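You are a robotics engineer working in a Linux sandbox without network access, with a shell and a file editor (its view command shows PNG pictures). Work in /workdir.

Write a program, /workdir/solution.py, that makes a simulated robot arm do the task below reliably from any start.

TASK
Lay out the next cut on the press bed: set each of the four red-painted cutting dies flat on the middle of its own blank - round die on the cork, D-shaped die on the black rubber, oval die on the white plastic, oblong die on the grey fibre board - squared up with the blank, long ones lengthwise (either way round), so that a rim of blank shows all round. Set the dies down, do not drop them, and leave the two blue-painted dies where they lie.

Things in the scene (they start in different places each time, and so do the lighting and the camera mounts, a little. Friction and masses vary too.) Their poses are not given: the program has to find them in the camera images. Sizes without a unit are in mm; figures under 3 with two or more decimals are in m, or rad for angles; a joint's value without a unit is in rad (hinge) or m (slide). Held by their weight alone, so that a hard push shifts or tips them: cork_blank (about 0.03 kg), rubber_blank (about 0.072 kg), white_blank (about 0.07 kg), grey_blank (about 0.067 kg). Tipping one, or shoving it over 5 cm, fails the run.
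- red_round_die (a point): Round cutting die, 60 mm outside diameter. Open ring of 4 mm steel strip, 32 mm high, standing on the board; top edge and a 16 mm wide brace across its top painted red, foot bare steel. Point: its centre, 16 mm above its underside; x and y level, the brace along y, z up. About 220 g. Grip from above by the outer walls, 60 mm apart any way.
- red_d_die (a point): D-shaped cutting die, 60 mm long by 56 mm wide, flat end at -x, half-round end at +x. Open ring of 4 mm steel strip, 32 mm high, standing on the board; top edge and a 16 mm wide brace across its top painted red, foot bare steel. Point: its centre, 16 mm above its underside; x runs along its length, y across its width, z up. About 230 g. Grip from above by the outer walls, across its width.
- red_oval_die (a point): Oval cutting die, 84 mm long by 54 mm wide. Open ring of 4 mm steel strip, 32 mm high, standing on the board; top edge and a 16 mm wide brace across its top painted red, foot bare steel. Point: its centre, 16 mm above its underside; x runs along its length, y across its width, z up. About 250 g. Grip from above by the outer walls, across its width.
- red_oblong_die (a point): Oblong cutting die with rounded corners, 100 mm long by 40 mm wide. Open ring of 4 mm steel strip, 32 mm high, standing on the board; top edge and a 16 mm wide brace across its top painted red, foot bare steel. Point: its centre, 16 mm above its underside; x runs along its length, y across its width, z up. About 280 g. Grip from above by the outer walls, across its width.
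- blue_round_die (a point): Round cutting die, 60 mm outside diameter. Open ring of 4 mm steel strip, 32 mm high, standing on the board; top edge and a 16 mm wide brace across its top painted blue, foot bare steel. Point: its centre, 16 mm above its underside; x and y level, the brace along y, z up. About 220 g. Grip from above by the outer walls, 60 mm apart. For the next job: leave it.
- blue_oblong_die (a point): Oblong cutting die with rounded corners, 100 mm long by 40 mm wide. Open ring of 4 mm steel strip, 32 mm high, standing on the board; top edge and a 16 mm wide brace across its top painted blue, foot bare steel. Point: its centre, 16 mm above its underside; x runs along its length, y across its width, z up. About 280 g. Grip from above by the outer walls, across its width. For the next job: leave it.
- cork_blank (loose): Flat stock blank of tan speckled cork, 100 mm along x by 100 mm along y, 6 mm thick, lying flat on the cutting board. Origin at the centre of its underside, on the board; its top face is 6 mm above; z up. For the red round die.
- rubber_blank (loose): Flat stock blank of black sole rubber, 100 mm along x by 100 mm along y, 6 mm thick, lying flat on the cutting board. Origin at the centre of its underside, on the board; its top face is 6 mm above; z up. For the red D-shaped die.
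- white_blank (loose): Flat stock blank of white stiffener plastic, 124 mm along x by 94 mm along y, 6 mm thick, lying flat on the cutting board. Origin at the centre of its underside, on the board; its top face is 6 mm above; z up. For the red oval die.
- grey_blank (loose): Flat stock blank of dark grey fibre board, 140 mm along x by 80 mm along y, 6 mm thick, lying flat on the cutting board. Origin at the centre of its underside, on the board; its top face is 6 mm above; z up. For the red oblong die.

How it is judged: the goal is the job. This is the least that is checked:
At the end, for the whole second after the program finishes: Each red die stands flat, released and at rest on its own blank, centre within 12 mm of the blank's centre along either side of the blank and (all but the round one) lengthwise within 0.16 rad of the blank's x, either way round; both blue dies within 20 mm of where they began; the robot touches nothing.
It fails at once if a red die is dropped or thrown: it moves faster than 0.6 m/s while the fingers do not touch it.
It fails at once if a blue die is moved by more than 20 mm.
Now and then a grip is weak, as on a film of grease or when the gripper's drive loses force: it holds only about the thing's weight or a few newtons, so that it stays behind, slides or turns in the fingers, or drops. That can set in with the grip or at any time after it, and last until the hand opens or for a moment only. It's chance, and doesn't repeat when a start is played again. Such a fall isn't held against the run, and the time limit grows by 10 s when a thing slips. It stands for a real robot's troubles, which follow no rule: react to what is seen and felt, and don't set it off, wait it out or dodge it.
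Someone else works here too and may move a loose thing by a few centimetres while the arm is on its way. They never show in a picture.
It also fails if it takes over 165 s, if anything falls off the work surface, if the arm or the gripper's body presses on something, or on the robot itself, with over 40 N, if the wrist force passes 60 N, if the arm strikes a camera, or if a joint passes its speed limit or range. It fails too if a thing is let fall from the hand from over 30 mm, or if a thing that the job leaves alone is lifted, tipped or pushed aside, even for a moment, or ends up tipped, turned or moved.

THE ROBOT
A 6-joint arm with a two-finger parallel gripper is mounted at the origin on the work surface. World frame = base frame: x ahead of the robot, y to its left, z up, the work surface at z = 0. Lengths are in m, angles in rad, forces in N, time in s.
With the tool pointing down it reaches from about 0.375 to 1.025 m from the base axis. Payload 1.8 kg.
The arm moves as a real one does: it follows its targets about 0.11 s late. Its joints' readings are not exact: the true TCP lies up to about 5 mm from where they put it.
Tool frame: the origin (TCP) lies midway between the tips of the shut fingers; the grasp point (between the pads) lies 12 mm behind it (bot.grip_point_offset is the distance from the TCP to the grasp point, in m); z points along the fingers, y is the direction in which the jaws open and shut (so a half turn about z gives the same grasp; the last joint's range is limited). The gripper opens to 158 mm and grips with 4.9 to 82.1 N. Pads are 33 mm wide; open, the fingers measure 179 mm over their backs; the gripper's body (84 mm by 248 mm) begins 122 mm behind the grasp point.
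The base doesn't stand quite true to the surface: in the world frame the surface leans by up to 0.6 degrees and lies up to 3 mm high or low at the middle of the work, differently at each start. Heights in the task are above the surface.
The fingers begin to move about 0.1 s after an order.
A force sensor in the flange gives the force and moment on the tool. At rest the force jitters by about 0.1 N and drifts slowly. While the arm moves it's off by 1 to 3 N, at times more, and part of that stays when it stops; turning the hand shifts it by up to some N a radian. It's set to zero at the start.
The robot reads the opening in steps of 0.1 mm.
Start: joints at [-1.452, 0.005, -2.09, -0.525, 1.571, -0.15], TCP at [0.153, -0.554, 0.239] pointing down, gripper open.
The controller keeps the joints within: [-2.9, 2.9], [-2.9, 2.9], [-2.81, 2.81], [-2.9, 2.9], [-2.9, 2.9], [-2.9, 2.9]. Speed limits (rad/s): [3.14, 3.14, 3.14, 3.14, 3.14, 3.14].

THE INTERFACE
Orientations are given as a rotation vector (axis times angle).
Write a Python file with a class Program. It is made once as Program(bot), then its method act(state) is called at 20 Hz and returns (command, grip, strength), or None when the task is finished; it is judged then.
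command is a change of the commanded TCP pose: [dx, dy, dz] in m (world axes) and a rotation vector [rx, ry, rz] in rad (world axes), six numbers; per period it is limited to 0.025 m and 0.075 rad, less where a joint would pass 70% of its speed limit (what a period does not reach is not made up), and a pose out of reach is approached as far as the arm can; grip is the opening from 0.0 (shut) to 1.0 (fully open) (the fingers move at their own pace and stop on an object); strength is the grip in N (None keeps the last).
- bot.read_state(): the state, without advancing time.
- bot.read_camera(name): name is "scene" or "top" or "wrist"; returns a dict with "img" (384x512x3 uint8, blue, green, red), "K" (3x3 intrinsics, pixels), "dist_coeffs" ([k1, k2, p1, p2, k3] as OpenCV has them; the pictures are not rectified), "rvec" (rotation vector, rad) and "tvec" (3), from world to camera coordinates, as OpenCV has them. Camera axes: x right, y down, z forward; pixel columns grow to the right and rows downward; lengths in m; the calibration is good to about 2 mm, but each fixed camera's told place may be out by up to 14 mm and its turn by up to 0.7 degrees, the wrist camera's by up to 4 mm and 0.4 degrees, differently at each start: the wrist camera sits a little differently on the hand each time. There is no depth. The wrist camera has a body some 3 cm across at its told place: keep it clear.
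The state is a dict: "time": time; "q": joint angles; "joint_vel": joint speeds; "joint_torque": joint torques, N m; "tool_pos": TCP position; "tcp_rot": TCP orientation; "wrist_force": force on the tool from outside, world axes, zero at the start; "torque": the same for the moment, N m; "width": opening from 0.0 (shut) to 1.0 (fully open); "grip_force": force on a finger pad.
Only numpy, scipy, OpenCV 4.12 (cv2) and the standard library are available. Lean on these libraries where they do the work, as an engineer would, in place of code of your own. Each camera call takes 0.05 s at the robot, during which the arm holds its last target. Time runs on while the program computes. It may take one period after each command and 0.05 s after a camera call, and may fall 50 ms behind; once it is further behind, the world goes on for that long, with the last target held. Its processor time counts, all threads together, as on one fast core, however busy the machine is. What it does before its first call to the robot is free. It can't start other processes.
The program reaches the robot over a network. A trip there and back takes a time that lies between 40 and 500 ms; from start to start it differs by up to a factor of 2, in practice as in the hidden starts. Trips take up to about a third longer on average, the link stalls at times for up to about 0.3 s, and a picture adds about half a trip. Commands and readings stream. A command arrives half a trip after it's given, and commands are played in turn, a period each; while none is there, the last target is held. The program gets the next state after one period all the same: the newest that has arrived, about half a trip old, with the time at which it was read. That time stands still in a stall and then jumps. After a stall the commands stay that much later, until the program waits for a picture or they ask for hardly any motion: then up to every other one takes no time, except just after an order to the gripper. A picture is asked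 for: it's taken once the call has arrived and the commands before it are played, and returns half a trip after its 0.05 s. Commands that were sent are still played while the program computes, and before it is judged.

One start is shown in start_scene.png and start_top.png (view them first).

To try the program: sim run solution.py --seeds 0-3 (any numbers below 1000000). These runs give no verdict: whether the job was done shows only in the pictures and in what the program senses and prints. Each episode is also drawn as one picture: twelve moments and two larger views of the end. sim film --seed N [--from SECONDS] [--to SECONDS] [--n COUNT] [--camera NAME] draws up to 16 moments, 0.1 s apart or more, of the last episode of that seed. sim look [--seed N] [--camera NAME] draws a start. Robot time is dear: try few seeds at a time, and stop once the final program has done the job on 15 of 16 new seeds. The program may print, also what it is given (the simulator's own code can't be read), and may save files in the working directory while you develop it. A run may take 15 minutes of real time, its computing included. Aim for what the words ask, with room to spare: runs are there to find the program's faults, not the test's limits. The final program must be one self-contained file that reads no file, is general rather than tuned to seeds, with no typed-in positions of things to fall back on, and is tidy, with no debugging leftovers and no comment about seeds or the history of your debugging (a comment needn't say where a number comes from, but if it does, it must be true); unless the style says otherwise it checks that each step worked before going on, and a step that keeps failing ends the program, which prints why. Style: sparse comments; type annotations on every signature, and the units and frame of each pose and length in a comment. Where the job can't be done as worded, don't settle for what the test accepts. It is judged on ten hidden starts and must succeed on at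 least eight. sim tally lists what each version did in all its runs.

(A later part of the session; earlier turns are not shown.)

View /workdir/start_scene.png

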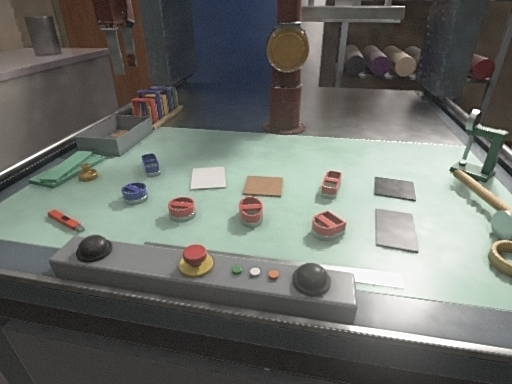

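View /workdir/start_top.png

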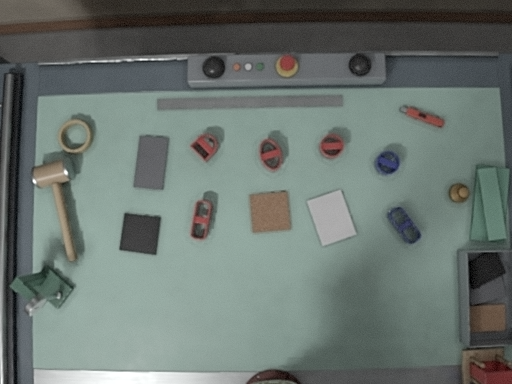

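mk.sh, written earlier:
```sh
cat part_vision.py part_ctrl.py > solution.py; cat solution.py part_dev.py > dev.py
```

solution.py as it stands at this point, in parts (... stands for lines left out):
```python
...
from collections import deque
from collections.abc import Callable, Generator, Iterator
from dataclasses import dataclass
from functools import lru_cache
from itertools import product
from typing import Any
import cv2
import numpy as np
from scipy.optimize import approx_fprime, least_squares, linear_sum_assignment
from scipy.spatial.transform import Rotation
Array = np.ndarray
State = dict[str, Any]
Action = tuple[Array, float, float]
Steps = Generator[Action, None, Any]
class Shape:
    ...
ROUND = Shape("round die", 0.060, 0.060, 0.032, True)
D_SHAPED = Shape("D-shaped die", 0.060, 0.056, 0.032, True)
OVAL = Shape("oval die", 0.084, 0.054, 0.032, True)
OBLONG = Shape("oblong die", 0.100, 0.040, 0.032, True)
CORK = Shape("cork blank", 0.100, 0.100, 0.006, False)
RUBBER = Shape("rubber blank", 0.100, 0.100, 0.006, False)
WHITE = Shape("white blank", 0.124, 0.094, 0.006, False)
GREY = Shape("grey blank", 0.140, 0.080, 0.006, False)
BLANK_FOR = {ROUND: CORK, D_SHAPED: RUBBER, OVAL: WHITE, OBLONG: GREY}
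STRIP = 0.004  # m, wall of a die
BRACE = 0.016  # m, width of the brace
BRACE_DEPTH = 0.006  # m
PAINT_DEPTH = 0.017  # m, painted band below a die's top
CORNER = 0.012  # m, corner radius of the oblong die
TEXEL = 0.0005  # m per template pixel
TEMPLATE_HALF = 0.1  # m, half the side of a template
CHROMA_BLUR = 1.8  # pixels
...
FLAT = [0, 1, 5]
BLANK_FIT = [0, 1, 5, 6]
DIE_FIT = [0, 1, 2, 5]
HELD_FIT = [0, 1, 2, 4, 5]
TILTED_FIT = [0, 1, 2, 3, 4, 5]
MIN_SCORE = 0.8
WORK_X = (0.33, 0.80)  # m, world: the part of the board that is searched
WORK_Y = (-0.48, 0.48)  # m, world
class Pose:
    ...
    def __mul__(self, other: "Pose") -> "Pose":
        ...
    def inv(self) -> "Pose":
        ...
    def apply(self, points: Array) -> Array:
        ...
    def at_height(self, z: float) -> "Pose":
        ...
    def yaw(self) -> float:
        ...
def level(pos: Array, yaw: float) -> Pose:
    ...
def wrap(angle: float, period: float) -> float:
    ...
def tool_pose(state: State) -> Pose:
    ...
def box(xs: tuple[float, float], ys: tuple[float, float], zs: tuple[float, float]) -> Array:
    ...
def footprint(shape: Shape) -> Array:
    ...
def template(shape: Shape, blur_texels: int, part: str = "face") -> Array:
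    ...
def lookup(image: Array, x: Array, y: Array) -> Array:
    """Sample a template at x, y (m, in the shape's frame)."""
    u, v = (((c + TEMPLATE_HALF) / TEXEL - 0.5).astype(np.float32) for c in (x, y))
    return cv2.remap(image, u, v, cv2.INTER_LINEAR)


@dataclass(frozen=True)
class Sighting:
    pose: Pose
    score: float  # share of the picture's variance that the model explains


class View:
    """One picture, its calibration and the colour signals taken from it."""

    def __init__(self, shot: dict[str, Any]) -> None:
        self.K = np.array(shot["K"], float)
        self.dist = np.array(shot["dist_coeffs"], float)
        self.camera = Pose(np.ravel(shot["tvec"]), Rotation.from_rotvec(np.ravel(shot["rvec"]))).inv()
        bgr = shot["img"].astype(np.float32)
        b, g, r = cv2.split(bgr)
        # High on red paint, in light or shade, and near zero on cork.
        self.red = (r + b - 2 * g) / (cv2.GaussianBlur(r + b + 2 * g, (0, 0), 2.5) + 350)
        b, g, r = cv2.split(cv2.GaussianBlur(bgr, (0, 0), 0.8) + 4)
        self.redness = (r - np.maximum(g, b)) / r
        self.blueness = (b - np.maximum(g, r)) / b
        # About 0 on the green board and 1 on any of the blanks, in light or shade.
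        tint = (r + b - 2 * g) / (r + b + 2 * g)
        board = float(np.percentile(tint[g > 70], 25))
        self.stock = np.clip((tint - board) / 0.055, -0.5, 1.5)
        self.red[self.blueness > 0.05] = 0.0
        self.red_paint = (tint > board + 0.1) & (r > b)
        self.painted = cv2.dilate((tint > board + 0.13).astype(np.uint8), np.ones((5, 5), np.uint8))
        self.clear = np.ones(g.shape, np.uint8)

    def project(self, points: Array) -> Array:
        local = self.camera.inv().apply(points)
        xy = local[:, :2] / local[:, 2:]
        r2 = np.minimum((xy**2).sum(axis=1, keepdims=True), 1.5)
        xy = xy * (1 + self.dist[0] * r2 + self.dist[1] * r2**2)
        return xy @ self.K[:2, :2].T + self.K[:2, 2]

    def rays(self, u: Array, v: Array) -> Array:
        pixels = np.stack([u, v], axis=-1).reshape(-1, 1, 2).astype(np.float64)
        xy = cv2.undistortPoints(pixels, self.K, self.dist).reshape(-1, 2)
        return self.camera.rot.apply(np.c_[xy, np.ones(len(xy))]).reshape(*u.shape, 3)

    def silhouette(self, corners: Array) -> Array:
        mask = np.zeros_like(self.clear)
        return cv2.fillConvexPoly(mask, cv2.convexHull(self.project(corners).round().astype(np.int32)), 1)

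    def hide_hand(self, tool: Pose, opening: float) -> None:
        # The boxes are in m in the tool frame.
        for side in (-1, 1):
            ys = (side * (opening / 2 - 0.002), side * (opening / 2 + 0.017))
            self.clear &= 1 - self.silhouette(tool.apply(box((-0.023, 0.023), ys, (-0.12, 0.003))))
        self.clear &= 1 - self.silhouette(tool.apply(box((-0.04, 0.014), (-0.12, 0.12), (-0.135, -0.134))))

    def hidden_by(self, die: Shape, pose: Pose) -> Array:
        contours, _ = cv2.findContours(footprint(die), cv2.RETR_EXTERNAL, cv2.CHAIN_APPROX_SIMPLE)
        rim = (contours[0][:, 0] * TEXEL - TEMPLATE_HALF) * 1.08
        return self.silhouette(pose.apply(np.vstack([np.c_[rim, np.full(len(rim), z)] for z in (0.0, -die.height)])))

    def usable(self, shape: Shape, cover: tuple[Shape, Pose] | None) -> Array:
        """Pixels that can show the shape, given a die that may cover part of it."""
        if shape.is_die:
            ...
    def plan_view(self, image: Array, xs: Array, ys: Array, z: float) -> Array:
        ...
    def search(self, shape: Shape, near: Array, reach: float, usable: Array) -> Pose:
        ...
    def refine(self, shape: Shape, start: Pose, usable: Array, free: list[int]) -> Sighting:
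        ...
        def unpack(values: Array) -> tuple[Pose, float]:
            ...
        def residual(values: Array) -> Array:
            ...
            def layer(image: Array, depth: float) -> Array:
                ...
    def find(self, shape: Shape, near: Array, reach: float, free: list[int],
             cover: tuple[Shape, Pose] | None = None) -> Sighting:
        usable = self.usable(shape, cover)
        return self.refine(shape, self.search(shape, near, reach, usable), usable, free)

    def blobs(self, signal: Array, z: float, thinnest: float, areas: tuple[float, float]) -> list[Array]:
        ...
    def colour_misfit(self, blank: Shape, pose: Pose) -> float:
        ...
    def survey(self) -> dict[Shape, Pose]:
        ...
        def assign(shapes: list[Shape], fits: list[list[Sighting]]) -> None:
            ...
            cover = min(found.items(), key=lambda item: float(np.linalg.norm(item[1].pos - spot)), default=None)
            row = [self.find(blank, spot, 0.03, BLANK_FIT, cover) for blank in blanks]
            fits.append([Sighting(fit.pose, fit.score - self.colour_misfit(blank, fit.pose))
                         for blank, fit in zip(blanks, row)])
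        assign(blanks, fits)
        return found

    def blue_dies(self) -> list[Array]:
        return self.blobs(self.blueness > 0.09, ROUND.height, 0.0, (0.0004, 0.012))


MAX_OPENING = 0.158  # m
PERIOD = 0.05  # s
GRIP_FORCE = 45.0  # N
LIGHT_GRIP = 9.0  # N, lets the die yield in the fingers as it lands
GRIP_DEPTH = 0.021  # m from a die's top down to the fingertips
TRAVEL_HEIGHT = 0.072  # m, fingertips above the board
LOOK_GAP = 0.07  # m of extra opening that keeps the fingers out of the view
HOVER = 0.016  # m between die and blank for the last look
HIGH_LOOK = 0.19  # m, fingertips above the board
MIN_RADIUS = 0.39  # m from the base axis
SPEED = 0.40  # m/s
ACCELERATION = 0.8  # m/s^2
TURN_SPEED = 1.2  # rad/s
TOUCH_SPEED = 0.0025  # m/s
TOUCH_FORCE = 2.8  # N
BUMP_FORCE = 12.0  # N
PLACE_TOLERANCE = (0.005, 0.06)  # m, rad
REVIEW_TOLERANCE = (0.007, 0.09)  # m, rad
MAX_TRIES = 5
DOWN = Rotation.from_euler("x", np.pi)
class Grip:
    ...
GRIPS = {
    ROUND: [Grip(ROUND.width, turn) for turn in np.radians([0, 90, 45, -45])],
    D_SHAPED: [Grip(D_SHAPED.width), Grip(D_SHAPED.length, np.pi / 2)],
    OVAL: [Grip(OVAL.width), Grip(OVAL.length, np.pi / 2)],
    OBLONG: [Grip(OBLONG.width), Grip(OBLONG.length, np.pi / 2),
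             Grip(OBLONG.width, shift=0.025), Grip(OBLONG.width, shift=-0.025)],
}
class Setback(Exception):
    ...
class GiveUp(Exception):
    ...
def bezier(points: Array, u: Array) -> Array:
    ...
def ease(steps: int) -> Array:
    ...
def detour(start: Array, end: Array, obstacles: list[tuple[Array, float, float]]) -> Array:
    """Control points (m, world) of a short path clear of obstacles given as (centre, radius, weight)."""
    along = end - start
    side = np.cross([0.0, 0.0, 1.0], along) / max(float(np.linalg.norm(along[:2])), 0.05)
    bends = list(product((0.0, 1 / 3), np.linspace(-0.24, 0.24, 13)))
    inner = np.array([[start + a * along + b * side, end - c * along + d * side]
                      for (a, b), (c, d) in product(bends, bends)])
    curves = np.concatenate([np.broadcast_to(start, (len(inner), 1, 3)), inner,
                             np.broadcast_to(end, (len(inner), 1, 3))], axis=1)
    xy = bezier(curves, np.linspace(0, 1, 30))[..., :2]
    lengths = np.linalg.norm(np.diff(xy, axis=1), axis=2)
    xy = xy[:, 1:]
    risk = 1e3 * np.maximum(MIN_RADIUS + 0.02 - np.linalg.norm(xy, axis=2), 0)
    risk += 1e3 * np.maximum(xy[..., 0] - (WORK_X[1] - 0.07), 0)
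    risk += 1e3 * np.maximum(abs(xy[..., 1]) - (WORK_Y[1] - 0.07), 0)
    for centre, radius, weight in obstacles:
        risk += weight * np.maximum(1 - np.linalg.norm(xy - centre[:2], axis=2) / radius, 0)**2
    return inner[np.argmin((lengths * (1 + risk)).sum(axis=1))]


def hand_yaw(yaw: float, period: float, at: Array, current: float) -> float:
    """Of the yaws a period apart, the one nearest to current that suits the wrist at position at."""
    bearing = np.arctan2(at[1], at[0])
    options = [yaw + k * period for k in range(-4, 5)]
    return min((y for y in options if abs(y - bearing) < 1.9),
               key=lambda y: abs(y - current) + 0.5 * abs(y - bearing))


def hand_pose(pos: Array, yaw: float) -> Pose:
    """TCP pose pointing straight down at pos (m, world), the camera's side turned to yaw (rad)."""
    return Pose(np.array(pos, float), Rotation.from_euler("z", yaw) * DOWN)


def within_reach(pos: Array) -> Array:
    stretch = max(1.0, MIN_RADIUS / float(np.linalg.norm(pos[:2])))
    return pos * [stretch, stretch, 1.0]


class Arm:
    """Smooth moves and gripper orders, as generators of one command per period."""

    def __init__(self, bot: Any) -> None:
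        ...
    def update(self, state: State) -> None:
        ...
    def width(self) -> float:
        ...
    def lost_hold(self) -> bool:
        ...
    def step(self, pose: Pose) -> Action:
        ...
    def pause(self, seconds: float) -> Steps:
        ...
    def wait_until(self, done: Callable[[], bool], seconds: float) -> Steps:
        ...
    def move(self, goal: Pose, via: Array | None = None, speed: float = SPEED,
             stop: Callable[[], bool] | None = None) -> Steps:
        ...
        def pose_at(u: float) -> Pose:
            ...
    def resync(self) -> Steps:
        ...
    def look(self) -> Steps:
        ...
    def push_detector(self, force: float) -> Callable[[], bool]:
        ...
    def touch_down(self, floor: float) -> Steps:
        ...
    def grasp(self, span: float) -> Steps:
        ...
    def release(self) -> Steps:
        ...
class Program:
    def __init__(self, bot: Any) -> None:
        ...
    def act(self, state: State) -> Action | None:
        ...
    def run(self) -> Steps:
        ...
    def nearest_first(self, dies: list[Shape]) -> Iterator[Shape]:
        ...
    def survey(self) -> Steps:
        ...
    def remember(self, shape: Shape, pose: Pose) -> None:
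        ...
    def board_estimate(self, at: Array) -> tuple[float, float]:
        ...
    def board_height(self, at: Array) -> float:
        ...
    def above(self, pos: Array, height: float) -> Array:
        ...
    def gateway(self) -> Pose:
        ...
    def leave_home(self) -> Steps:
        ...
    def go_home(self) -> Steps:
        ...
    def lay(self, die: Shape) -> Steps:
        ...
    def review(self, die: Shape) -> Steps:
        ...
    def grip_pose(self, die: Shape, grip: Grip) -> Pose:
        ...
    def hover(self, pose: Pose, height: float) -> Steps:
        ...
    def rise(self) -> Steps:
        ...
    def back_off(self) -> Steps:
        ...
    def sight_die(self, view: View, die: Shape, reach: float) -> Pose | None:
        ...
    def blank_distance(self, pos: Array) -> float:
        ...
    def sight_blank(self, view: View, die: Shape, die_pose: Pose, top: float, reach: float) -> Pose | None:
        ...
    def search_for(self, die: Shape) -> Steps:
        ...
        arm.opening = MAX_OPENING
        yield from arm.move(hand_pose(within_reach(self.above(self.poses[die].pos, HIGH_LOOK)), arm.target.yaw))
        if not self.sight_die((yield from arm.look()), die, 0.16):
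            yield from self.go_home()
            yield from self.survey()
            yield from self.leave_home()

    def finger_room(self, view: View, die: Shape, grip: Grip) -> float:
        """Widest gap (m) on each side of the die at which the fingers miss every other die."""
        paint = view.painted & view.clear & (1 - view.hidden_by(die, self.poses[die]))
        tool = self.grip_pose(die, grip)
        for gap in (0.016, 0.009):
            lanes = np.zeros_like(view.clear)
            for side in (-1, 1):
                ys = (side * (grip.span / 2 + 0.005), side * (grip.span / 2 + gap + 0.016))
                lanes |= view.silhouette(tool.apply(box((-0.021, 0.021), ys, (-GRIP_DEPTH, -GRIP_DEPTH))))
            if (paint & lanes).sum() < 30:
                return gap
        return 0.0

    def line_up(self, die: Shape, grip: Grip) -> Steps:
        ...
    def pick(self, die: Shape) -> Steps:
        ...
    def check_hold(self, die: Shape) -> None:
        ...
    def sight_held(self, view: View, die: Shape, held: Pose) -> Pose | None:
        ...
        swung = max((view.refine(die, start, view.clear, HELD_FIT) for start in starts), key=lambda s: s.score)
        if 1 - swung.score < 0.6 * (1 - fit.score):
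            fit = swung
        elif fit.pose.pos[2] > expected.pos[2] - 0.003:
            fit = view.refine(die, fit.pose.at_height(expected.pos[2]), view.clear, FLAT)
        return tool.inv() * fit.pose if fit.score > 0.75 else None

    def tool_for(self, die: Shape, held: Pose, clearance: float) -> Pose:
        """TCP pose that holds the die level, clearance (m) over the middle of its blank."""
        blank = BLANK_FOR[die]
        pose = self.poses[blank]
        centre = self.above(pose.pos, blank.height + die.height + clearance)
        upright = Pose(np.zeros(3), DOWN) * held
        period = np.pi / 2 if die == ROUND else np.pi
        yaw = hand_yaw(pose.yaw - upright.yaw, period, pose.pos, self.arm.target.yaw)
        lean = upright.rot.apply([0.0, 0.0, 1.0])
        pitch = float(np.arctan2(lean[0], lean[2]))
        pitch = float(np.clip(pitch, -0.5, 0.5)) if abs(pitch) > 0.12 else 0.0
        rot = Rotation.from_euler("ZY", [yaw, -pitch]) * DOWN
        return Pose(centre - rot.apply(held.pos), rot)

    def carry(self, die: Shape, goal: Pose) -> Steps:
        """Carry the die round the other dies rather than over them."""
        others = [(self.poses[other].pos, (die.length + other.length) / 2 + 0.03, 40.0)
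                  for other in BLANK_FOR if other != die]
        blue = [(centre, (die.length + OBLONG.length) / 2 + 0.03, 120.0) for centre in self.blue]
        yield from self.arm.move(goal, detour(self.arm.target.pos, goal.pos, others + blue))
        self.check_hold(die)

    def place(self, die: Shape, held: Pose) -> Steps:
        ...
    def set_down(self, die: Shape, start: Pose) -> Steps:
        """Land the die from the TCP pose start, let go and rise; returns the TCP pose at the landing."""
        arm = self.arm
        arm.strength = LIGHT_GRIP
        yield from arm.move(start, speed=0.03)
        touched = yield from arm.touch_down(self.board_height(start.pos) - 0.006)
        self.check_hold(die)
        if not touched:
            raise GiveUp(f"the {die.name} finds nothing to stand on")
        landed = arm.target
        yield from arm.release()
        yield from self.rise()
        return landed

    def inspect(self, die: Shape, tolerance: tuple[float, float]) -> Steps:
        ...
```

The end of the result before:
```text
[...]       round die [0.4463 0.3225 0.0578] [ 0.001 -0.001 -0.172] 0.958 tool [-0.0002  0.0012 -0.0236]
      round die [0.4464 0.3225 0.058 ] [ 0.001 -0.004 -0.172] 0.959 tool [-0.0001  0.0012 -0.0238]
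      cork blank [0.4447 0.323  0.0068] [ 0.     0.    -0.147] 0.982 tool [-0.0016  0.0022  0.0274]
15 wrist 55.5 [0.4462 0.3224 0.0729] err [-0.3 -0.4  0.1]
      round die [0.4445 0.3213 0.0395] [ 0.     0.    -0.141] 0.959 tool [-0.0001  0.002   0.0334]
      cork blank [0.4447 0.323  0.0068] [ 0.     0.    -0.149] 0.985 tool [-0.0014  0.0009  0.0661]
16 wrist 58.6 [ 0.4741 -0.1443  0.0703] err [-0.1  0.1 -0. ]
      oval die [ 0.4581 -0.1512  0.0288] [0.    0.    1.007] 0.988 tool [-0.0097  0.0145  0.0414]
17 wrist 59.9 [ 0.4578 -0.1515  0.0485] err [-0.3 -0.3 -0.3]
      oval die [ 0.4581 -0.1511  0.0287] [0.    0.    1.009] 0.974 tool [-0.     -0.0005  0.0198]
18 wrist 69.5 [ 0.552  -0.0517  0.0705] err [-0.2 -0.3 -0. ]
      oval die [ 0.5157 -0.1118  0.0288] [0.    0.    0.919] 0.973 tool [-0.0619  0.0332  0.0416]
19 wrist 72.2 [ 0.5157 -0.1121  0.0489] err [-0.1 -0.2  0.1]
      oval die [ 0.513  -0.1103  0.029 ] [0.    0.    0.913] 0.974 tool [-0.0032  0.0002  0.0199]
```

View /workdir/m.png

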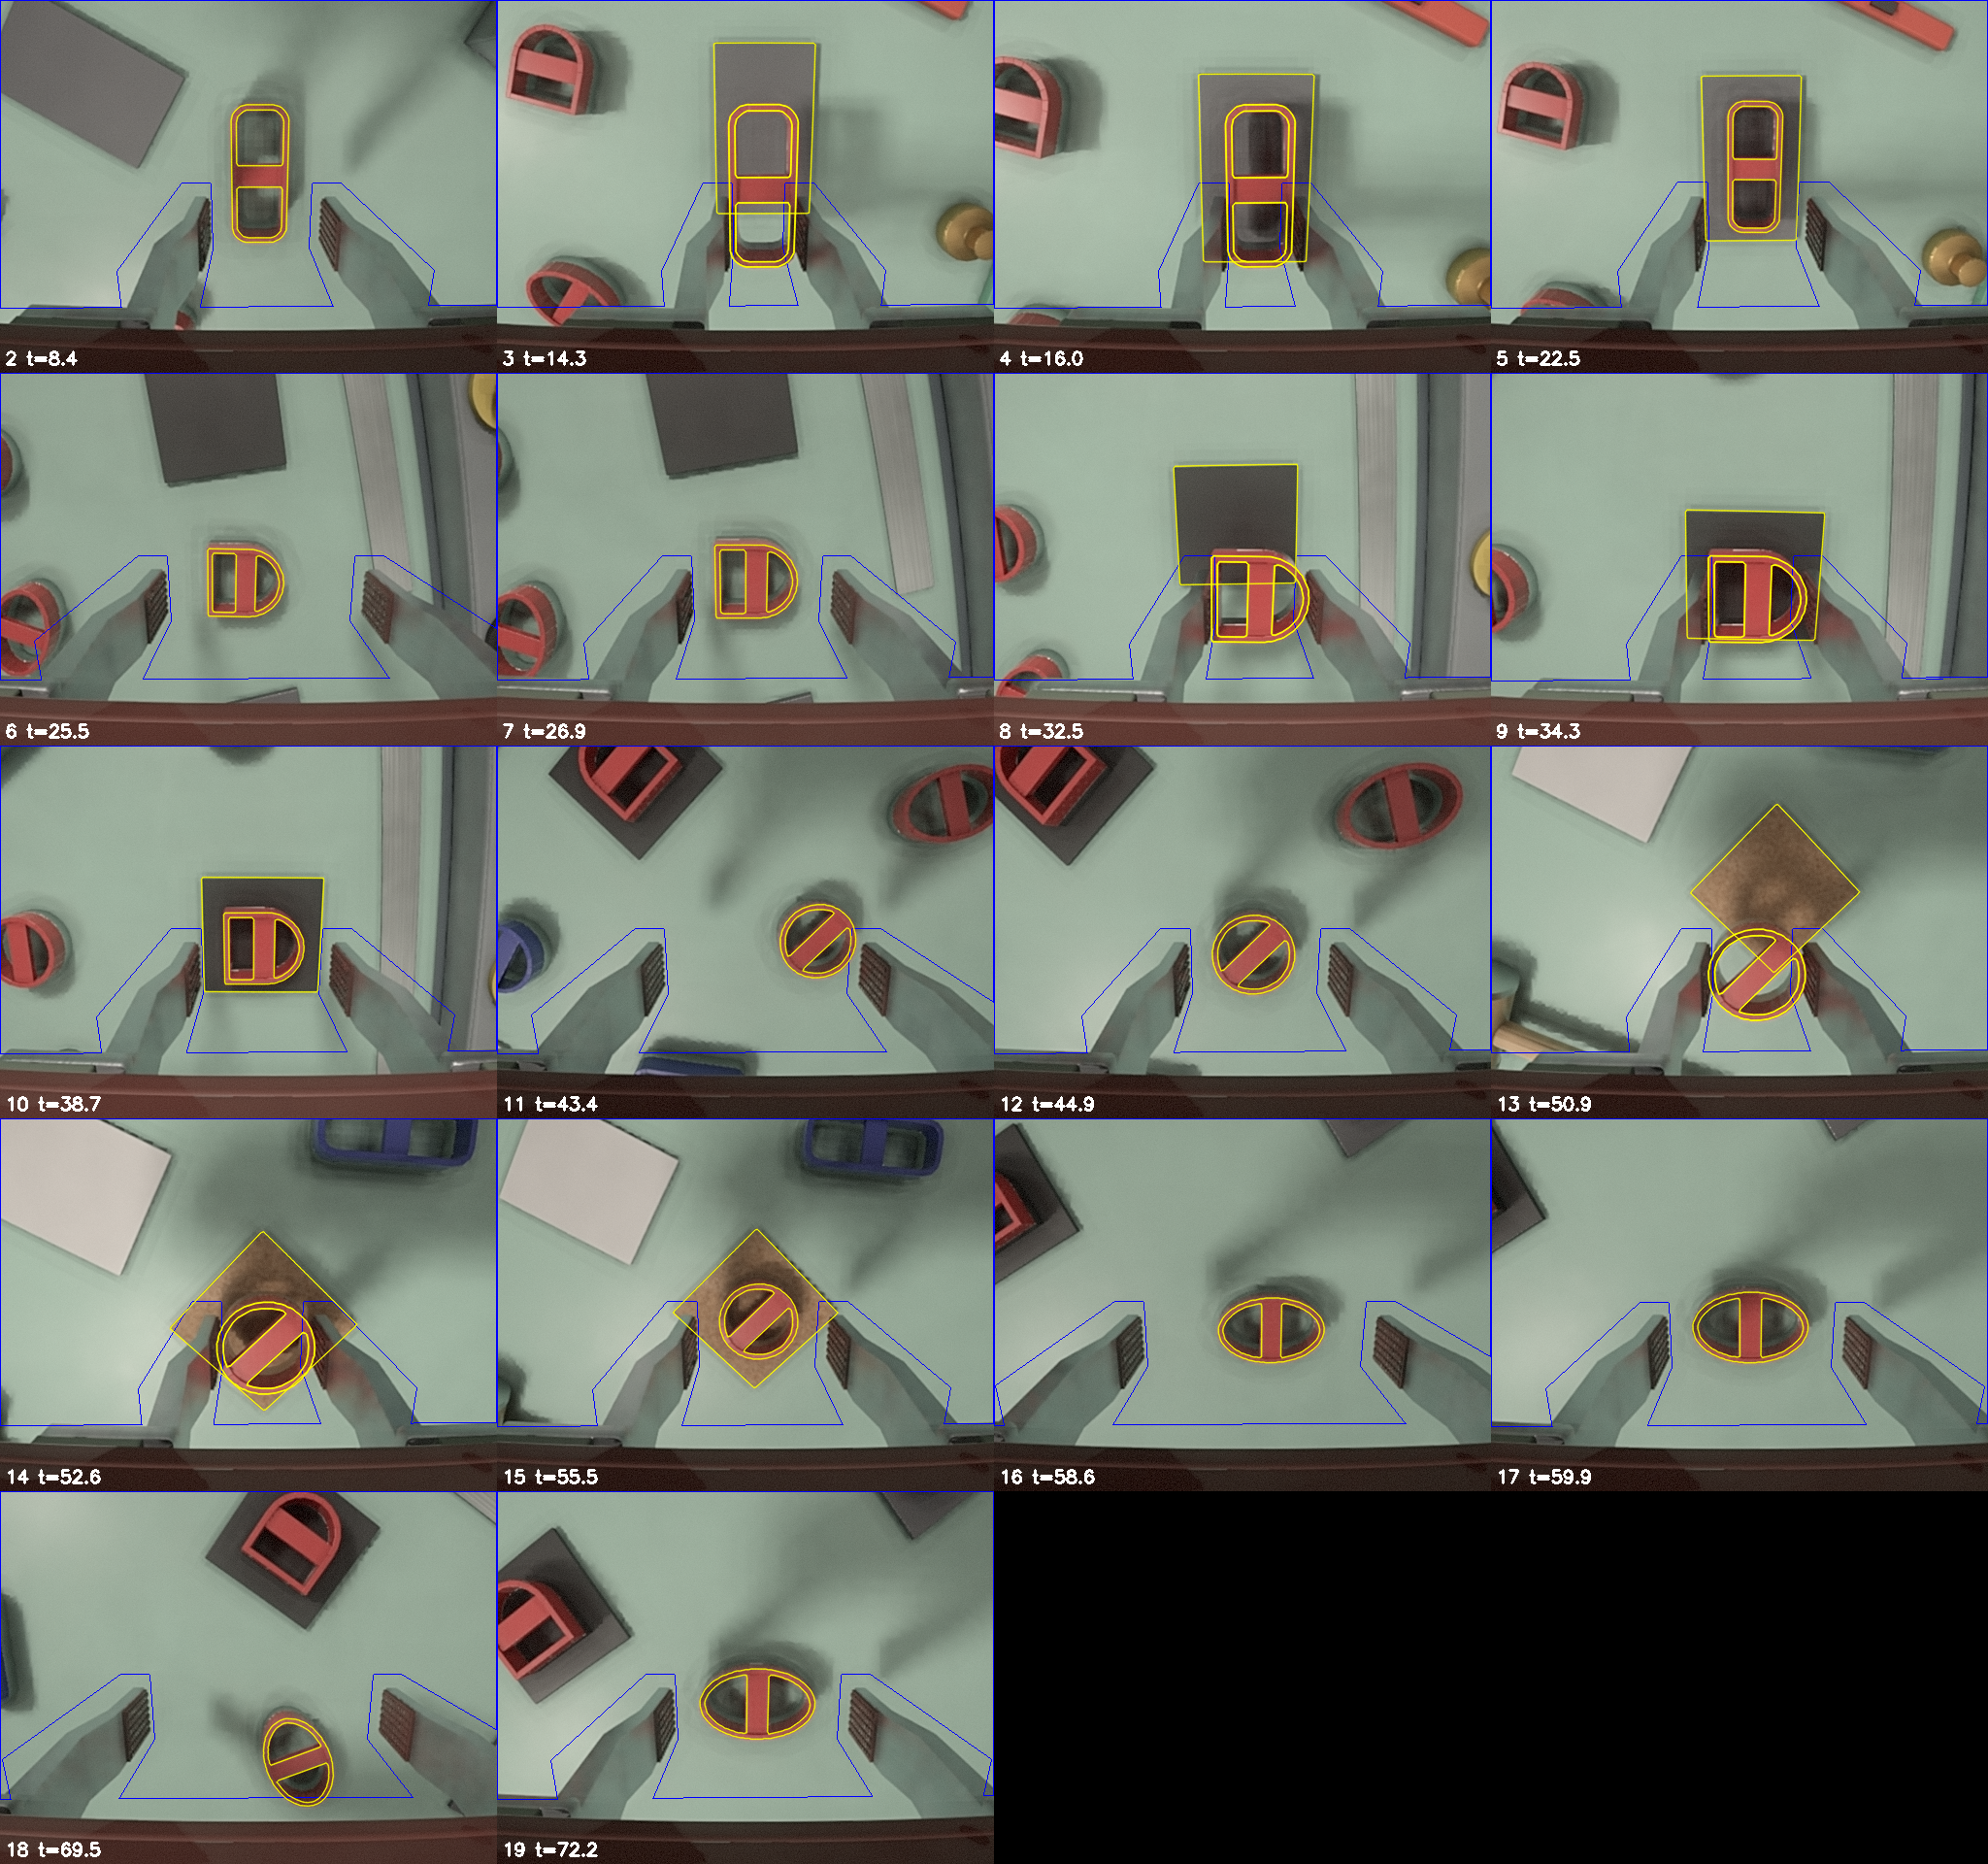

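```bash
cd /workdir; python3 - <<'E'
def sub(s,a,b):
    assert s.count(a)==1,(s.count(a),a); return s.replace(a,b)
s=open('part_ctrl.py').read()
s=sub(s,"HOVER = 0.016  # m between die and blank for the last look","HOVER = 0.026  # m from die to blank at the last look; the fingers would clear a fallen die")
s=sub(s,"def within_reach(pos: Array) -> Array:\n",'def within_reach(pos: Array) -> Array:\n    """pos (m, world), moved outward if it lies too near the base."""\n')
s=sub(s,"the one nearest to current that suits the wrist at position at.","the one nearest to current that suits the wrist at at (m, world).".replace("at at (m, world)","over at (m, world)"))
s=sub(s,"""    def tool_for(self, die: Shape, held: Pose, clearance: float) -> Pose:
        \"\"\"TCP pose that holds the die level, clearance (m) over the middle of its blank.""","""    def tool_for(self, die: Shape, held: Pose, clearance: float) -> Pose:
        \"\"\"TCP pose (world) that brings the die (held: tool frame) level, clearance (m) over its blank.""")
s=sub(s,"Carry the die round the other dies rather than over them.","Take the TCP to goal (world), round the other dies rather than over them.")
s=sub(s,"from the TCP pose start, let go","from the TCP pose start (world), let go")
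s=sub(s,"def finger_room(self, view: View, die: Shape, grip: Grip)","def finger_room(self, view: View, die: Shape, grip: Grip)")
s=sub(s,"given as (centre, radius, weight).","given as (centre, radius, weight).")
open('part_ctrl.py','w').write(s)
s=open('part_vision.py').read()
s=sub(s,"    def project(self, points: Array) -> Array:\n",'    def project(self, points: Array) -> Array:\n        """Pixels of points (m, world)."""\n')
s=sub(s,"    def rays(self, u: Array, v: Array) -> Array:\n",'    def rays(self, u: Array, v: Array) -> Array:\n        """World directions of pixels."""\n')
s=sub(s,"    def silhouette(self, corners: Array) -> Array:\n",'    def silhouette(self, corners: Array) -> Array:\n        """Mask of the convex body with these corners (m, world)."""\n')
s=sub(s,"        # The boxes are in m in the tool frame.\n",'        """Mask the hand at TCP pose tool (world) and opening (m); the boxes are in m in the tool frame."""\n')
s=sub(s,"    def hidden_by(self, die: Shape, pose: Pose) -> Array:\n",'    def hidden_by(self, die: Shape, pose: Pose) -> Array:\n        """Mask of what a die at pose (world) covers."""\n')
s=sub(s,"= None) -> Sighting:\n",'= None) -> Sighting:\n        """Search within reach (m) of near (m, world), then refine."""\n')
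s=sub(s,"    pose: Pose\n    score","    pose: Pose  # world\n    score")
s=sub(s,"""stands out, if their area (m^2) is in range.\"\"\"""","""stands out.

        The patches lie at world z (m), are no narrower than thinnest (m) and have an area within areas (m^2).
        \"\"\"""")
s=sub(s,"    def blue_dies(self) -> list[Array]:\n",'    def blue_dies(self) -> list[Array]:\n        """Centres (m, world) of the blue patches."""\n')
s=sub(s,"        self.camera = Pose(","        # The camera's pose in the world.\n        self.camera = Pose(")
open('part_vision.py','w').write(s)
E
sh mk.sh; awk 'length>120' solution.py; python3 -m pyflakes solution.py 2>&1|head; sed -n '1,/^MAX_OPENING/p' solution.py | sed -n '140,330p'; md5sum solution.py; sim run solution.py --seeds 100-107
```

```text
    pose: Pose  # world
    score: float  # share of the picture's variance that the model explains


class View:
    """One picture, its calibration and the colour signals taken from it."""

    def __init__(self, shot: dict[str, Any]) -> None:
        self.K = np.array(shot["K"], float)
        self.dist = np.array(shot["dist_coeffs"], float)
        # The camera's pose in the world.
        self.camera = Pose(np.ravel(shot["tvec"]), Rotation.from_rotvec(np.ravel(shot["rvec"]))).inv()
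        bgr = shot["img"].astype(np.float32)
        b, g, r = cv2.split(bgr)
        # High on red paint, in light or shade, and near zero on cork.
        self.red = (r + b - 2 * g) / (cv2.GaussianBlur(r + b + 2 * g, (0, 0), 2.5) + 350)
        b, g, r = cv2.split(cv2.GaussianBlur(bgr, (0, 0), 0.8) + 4)
        self.redness = (r - np.maximum(g, b)) / r
        self.blueness = (b - np.maximum(g, r)) / b
        # About 0 on the green board and 1 on any of the blanks, in light or shade.
        tint = (r + b - 2 * g) / (r + b + 2 * g)
        board = float(np.percentile(tint[g > 70], 25))
        self.stock = np.clip((tint - board) / 0.055, -0.5, 1.5)
        self.red[self.blueness > 0.05] = 0.0
        self.red_paint = (tint > board + 0.1) & (r > b)
        self.painted = cv2.dilate((tint > board + 0.13).astype(np.uint8), np.ones((5, 5), np.uint8))
        self.clear = np.ones(g.shape, np.uint8)

    def project(self, points: Array) -> Array:
        """Pixels of points (m, world)."""
        local = self.camera.inv().apply(points)
        xy = local[:, :2] / local[:, 2:]
        r2 = np.minimum((xy**2).sum(axis=1, keepdims=True), 1.5)
        xy = xy * (1 + self.dist[0] * r2 + self.dist[1] * r2**2)
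        return xy @ self.K[:2, :2].T + self.K[:2, 2]

    def rays(self, u: Array, v: Array) -> Array:
        """World directions of pixels."""
        pixels = np.stack([u, v], axis=-1).reshape(-1, 1, 2).astype(np.float64)
        xy = cv2.undistortPoints(pixels, self.K, self.dist).reshape(-1, 2)
        return self.camera.rot.apply(np.c_[xy, np.ones(len(xy))]).reshape(*u.shape, 3)

    def silhouette(self, corners: Array) -> Array:
        """Mask of the convex body with these corners (m, world)."""
        mask = np.zeros_like(self.clear)
        return cv2.fillConvexPoly(mask, cv2.convexHull(self.project(corners).round().astype(np.int32)), 1)

    def hide_hand(self, tool: Pose, opening: float) -> None:
        """Mask the hand at TCP pose tool (world) and opening (m); the boxes are in m in the tool frame."""
        for side in (-1, 1):
            ys = (side * (opening / 2 - 0.002), side * (opening / 2 + 0.017))
            self.clear &= 1 - self.silhouette(tool.apply(box((-0.023, 0.023), ys, (-0.12, 0.003))))
        self.clear &= 1 - self.silhouette(tool.apply(box((-0.04, 0.014), (-0.12, 0.12), (-0.135, -0.134))))

    def hidden_by(self, die: Shape, pose: Pose) -> Array:
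        """Mask of what a die at pose (world) covers."""
        contours, _ = cv2.findContours(footprint(die), cv2.RETR_EXTERNAL, cv2.CHAIN_APPROX_SIMPLE)
        rim = (contours[0][:, 0] * TEXEL - TEMPLATE_HALF) * 1.08
        return self.silhouette(pose.apply(np.vstack([np.c_[rim, np.full(len(rim), z)] for z in (0.0, -die.height)])))

    def usable(self, shape: Shape, cover: tuple[Shape, Pose] | None) -> Array:
        """Pixels that can show the shape, given a die that may cover part of it."""
        if shape.is_die:
            return self.clear
        mask = self.clear & (1 - self.painted)
        return mask & (1 - self.hidden_by(*cover)) if cover else mask

    def plan_view(self, image: Array, xs: Array, ys: Array, z: float) -> Array:
        """Resample an image on the level plane at height z; columns follow xs and rows ys (m, world)."""
        x, y = np.meshgrid(xs, ys)
        uv = self.project(np.c_[x.ravel(), y.ravel(), np.full(x.size, z)])
        uv = uv.reshape(*x.shape, 2).astype(np.float32)
        return cv2.remap(image.astype(np.float32), uv, None, cv2.INTER_LINEAR)

    def search(self, shape: Shape, near: Array, reach: float, usable: Array) -> Pose:
        """Coarse pose of a shape that lies within reach (m) of near, at near's height."""
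        cell = 0.002  # m
        half = int((np.hypot(shape.length, shape.width) / 2 + 0.01) / cell)
        span = half + int(reach / cell)
        axis = np.arange(-span, span + 1) * cell
        signal = self.red if shape.is_die else np.clip(2 * self.stock - 1, -1, 1)
        plan = self.plan_view(signal * usable, near[0] + axis, near[1] + axis, near[2])
        x, y = np.meshgrid(*[np.arange(-half, half + 1) * cell] * 2)
        if shape.is_die:
            pattern = template(shape, 4)
            period = 2 * np.pi if shape == D_SHAPED else np.pi
        else:
            pattern = template(shape, 3) - template(shape, 14)
            period = np.pi / 2 if shape.length == shape.width else np.pi
        best = (-np.inf, (0, 0), 0.0)
        for yaw in np.arange(-period / 2, period / 2, np.pi / 20):
            c, s = np.cos(yaw), np.sin(yaw)
            turned = lookup(pattern, c * x + s * y, c * y - s * x)
            method = cv2.TM_CCOEFF if shape.is_die else cv2.TM_CCORR
            _, peak, _, where = cv2.minMaxLoc(cv2.matchTemplate(plan, turned, method))
            best = max(best, (peak, where, yaw))
        _, (col, row), yaw = best
        return level(near + [axis[col + half], axis[row + half], 0.0], yaw)

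    def refine(self, shape: Shape, start: Pose, usable: Array, free: list[int]) -> Sighting:
        """Fit the shape's look to the picture, varying only the free parameters."""
        a, b = shape.length / 2 + 0.012, shape.width / 2 + 0.012
        region = self.silhouette(start.apply(box((-a, a), (-b, b), (-0.006, 0.0))))
        left, top, w, h = cv2.boundingRect(region)
        stride = max(1, round(np.sqrt(w * h / 4000)))
        window = np.s_[top:top + h:stride, left:left + w:stride]
        keep = (region & usable)[window] > 0
        if keep.sum() < max(100, 0.15 * region[window].sum()):
            return Sighting(start, 0.0)
        v, u = np.mgrid[window]
        rays = self.rays(u, v)
        seen = (self.red if shape.is_die else self.stock)[window][keep]
        seen = seen / (seen.std() + 1e-6)
        pixel = np.linalg.norm(self.camera.pos - start.pos) / self.K[0, 0]  # m
        blur = max(1, round(CHROMA_BLUR * pixel / TEXEL))
        backdrop = [np.ones(len(seen)), (u[keep] - left) / w, (v[keep] - top) / h]
        units = np.array([0.001] * 3 + [0.02] * 3 + [0.001])

        def unpack(values: Array) -> tuple[Pose, float]:
            change = np.zeros(7)
            change[free] = values * units[free]
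            spread = float(np.clip(change[6], -0.007, 0.004))  # m
            return start * Pose(change[:3], Rotation.from_rotvec(change[3:6])), spread

        def residual(values: Array) -> Array:
            pose, spread = unpack(values)
            eye = pose.inv().apply(self.camera.pos)
            local = rays @ pose.rot.as_matrix()
            slope_x, slope_y = local[..., 0] / local[..., 2], local[..., 1] / local[..., 2]

            def layer(image: Array, depth: float) -> Array:
                drop = eye[2] + depth
                return lookup(image, (eye[0] - drop * slope_x) / (1 + 2 * spread / shape.length),
                              (eye[1] - drop * slope_y) / (1 + 2 * spread / shape.width))[keep]

            face = layer(template(shape, blur), 0.0)
            parts = [face]
            if shape.is_die:
                ring = template(shape, blur, "ring")
                sides = [layer(ring, k * PAINT_DEPTH) for k in (0.25, 0.5, 0.75, 1.0)]
                wall = np.maximum(np.max([*sides, layer(template(shape, blur), BRACE_DEPTH)], axis=0) - face, 0)
                inside = layer(template(shape, blur, "solid"), 0.0)
                parts += [wall, wall * inside, inside]
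            basis = np.array(parts + backdrop)
            gains = np.linalg.solve(basis @ basis.T + 1e-6 * np.eye(len(basis)), basis @ seen)
            gains[0] = max(gains[0], 0.0)
            return gains @ basis - seen

        fit = least_squares(residual, np.zeros(len(free)), lambda p: approx_fprime(p, residual, 0.2),
                            loss="soft_l1", f_scale=0.3, ftol=1e-3, max_nfev=15)
        return Sighting(unpack(fit.x)[0], float(1 - np.mean(fit.fun**2)))

    def find(self, shape: Shape, near: Array, reach: float, free: list[int],
             cover: tuple[Shape, Pose] | None = None) -> Sighting:
        """Search within reach (m) of near (m, world), then refine."""
        usable = self.usable(shape, cover)
        return self.refine(shape, self.search(shape, near, reach, usable), usable, free)

    def blobs(self, signal: Array, z: float, thinnest: float, areas: tuple[float, float]) -> list[Array]:
        """Centres (m, world) of the patches where a 0-to-1 signal stands out.

        The patches lie at world z (m), are no narrower than thinnest (m) and have an area within areas (m^2).
        """
        cell = 0.0025  # m
        xs, ys = (np.arange(low - 0.08, high + 0.08, cell) for low, high in (WORK_X, WORK_Y))
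        plan = cv2.blur(self.plan_view(signal, xs, ys, z), (3, 3))
        plan = (cv2.morphologyEx(plan, cv2.MORPH_TOPHAT, np.ones((61, 61), np.uint8)) > 0.5).astype(np.uint8)
        plan = cv2.morphologyEx(plan, cv2.MORPH_CLOSE, np.ones((3, 3), np.uint8))
        size = max(1, int(thinnest / cell)) | 1
        plan = cv2.morphologyEx(plan, cv2.MORPH_OPEN, cv2.getStructuringElement(cv2.MORPH_ELLIPSE, (size, size)))
        centres = []
        for contour in cv2.findContours(plan, cv2.RETR_EXTERNAL, cv2.CHAIN_APPROX_SIMPLE)[0]:
            hull = cv2.convexHull(contour)
            (col, row), _, _ = cv2.minAreaRect(hull)
            x, y = xs[0] + col * cell, ys[0] + row * cell
            if (areas[0] < cv2.contourArea(hull) * cell**2 < areas[1]
                    and WORK_X[0] < x < WORK_X[1] and WORK_Y[0] < y < WORK_Y[1]):
                centres.append(np.array([x, y, z]))
        return centres

    def colour_misfit(self, blank: Shape, pose: Pose) -> float:
        """Cork is the only warm-coloured blank; the others differ in shape."""
        a, b = 0.45 * blank.length, 0.45 * blank.width
        face = self.silhouette(pose.apply(box((-a, a), (-b, b), (0.0, 0.0)))) & (1 - self.painted)
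        warm = face.any() and np.median(self.redness[face > 0]) > 0.12
        return 0.5 * float(warm != (blank == CORK))

    def survey(self) -> dict[Shape, Pose]:
        """Find the red dies and the blanks in a picture of the whole board."""
        found: dict[Shape, Pose] = {}

ada923dd8f5b616918ed5687429fb4be  solution.py
seed 100: ran (82.3 s, 2.17 s of it while the program computed)
  peaks (forces smoothed over 0.04 s; joint_speed as a share of its limit): {'wrist_N': 9.15, 'joint_speed': 0.51}
  printed:
    D-shaped die: 2.7 mm and 0.014 rad off the middle of the rubber blank
    round die: 1.9 mm and 0.000 rad off the middle of the cork blank
    oblong die: it slipped out of the fingers
    oblong die: 1.7 mm and 0.001 rad off the middle of the grey blank
    oval die: 1.3 mm and 0.006 rad off the middle of the white blank
    oblong die: 1.6 mm and 0.003 rad off the middle of the grey blank
    round die: 2.1 mm and 0.000 rad off the middle of the cork blank
    D-shaped die: 2.7 mm and 0.011 rad off the middle of the rubber blank
    Done: all four red dies stand on their blanks.
seed 101: ran (86.46 s, 2.31 s of it while the program computed)
  peaks (forces smoothed over 0.04 s; joint_speed as a share of its limit): {'wrist_N': 18.92, 'joint_speed': 0.41}
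  printed:
    oval die: 1.3 mm and 0.002 rad off the middle of the white blank
    round die: 1.8 mm and 0.000 rad off the middle of the cork blank
    D-shaped die: 0.3 mm and 0.004 rad off the middle of the rubber blank
    oblong die: 1.1 mm and 0.004 rad off the middle of the grey blank
    oval die: 1.1 mm and 0.001 rad off the middle of the white blank
    D-shaped die: 0.2 mm and 0.005 rad off the middle of the rubber blank
    round die: 1.8 mm and 0.000 rad off the middle of the cork blank
    Done: all four red dies stand on their blanks.
seed 102: ran (83.63 s, 2.23 s of it while the program computed)
  peaks (forces smoothed over 0.04 s; joint_speed as a share of its limit): {'wrist_N': 10.4, 'joint_speed': 0.4}; upsets: ['red_round_die_body was moved 26 mm at 30.2 s']
  printed:
    oval die: 1.1 mm and 0.006 rad off the middle of the white blank
    oblong die: 1.3 mm and 0.005 rad off the middle of the grey blank
    D-shaped die: 0.8 mm and 0.013 rad off the middle of the rubber blank
    round die: 1.8 mm and 0.000 rad off the middle of the cork blank
    D-shaped die: 0.9 mm and 0.017 rad off the middle of the rubber blank
    oblong die: 1.3 mm and 0.001 rad off the middle of the grey blank
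    oval die: 1.2 mm and 0.010 rad off the middle of the white blank
    Done: all four red dies stand on their blanks.
seed 103: ran (95.18 s, 2.01 s of it while the program computed)
  peaks (forces smoothed over 0.04 s; joint_speed as a share of its limit): {'wrist_N': 12.94, 'joint_speed': 0.54}; upsets: ['red_round_die_body was moved 18 mm at 3.0 s']
  printed:
    round die: 1.9 mm and 0.000 rad off the middle of the cork blank
    oval die: 2.1 mm and 0.007 rad off the middle of the white blank
    oblong die: 2.9 mm and 0.007 rad off the middle of the grey blank
    D-shaped die: 2.2 mm and 0.000 rad off the middle of the rubber blank
    round die: 1.8 mm and 0.000 rad off the middle of the cork blank
    oblong die: 2.9 mm and 0.005 rad off the middle of the grey blank
    oval die: 1.9 mm and 0.008 rad off the middle of the white blank
    Done: all four red dies stand on their blanks.
seed 104: ran (84.19 s, 1.59 s of it while the program computed)
  peaks (forces smoothed over 0.04 s; joint_speed as a share of its limit): {'wrist_N': 12.72, 'joint_speed': 0.42}
  printed:
    oval die: it slipped out of the fingers
    oval die: 1.6 mm and 0.003 rad off the middle of the white blank
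    oblong die: 1.2 mm and 0.001 rad off the middle of the grey blank
    round die: 0.3 mm and 0.000 rad off the middle of the cork blank
    D-shaped die: 0.4 mm and 0.002 rad off the middle of the rubber blank
    oval die: 1.7 mm and 0.004 rad off the middle of the white blank
    round die: 0.6 mm and 0.000 rad off the middle of the cork blank
    oblong die: 1.2 mm and 0.000 rad off the middle of the grey blank
    Done: all four red dies stand on their blanks.
seed 105: ran (90.87 s, 1.81 s of it while the program computed)
  peaks (forces smoothed over 0.04 s; joint_speed as a share of its limit): {'wrist_N': 12.93, 'joint_speed': 0.32}; upsets: ['red_round_die_body was moved 29 mm at 6.4 s']
  printed:
    D-shaped die: 1.1 mm and 0.007 rad off the middle of the rubber blank
    oval die: 1.3 mm and 0.004 rad off the middle of the white blank
    round die: 1.6 mm and 0.000 rad off the middle of the cork blank
    oblong die: 0.9 mm and 0.002 rad off the middle of the grey blank
    D-shaped die: 0.9 mm and 0.003 rad off the middle of the rubber blank
    round die: 1.5 mm and 0.000 rad off the middle of the cork blank
    oval die: 1.2 mm and 0.009 rad off the middle of the white blank
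    Done: all four red dies stand on their blanks.
seed 106: ran (86.85 s, 2.62 s of it while the program computed)
  peaks (forces smoothed over 0.04 s; joint_speed as a share of its limit): {'wrist_N': 9.33, 'joint_speed': 0.31}
  printed:
    D-shaped die: 3.0 mm and 0.022 rad off the middle of the rubber blank
    oval die: 3.6 mm and 0.002 rad off the middle of the white blank
    oblong die: 1.7 mm and 0.009 rad off the middle of the grey blank
    round die: 2.2 mm and 0.000 rad off the middle of the cork blank
    oval die: 3.6 mm and 0.008 rad off the middle of the white blank
    D-shaped die: 3.4 mm and 0.023 rad off the middle of the rubber blank
    oblong die: 1.8 mm and 0.006 rad off the middle of the grey blank
    Done: all four red dies stand on their blanks.
seed 107: ran (88.98 s, 1.61 s of it while the program computed)
  peaks (forces smoothed over 0.04 s; joint_speed as a share of its limit): {'wrist_N': 10.6, 'joint_speed': 0.46}
  printed:
    oval die: 3.0 mm and 0.005 rad off the middle of the white blank
    oblong die: 1.0 mm and 0.006 rad off the middle of the grey blank
    D-shaped die: 0.8 mm and 0.004 rad off the middle of the rubber blank
    round die: 1.5 mm and 0.000 rad off the middle of the cork blank
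    D-shaped die: 1.0 mm and 0.012 rad off the middle of the rubber blank
    oblong die: 1.2 mm and 0.002 rad off the middle of the grey blank
    oval die: 3.1 mm and 0.007 rad off the middle of the white blank
    Done: all four red dies stand on their blanks.
seed 100 drawn, picture: /workdir/pics/film_26_100.png
seed 101 drawn, picture: /workdir/pics/film_26_101.png
seed 102 drawn, picture: /workdir/pics/film_26_102.png
seed 103 drawn, picture: /workdir/pics/film_26_103.png
seed 104 drawn, picture: /workdir/pics/film_26_104.png
seed 105 drawn, picture: /workdir/pics/film_26_105.png
seed 106 drawn, picture: /workdir/pics/film_26_106.png
seed 107 drawn, picture: /workdir/pics/film_26_107.png
8 run
```

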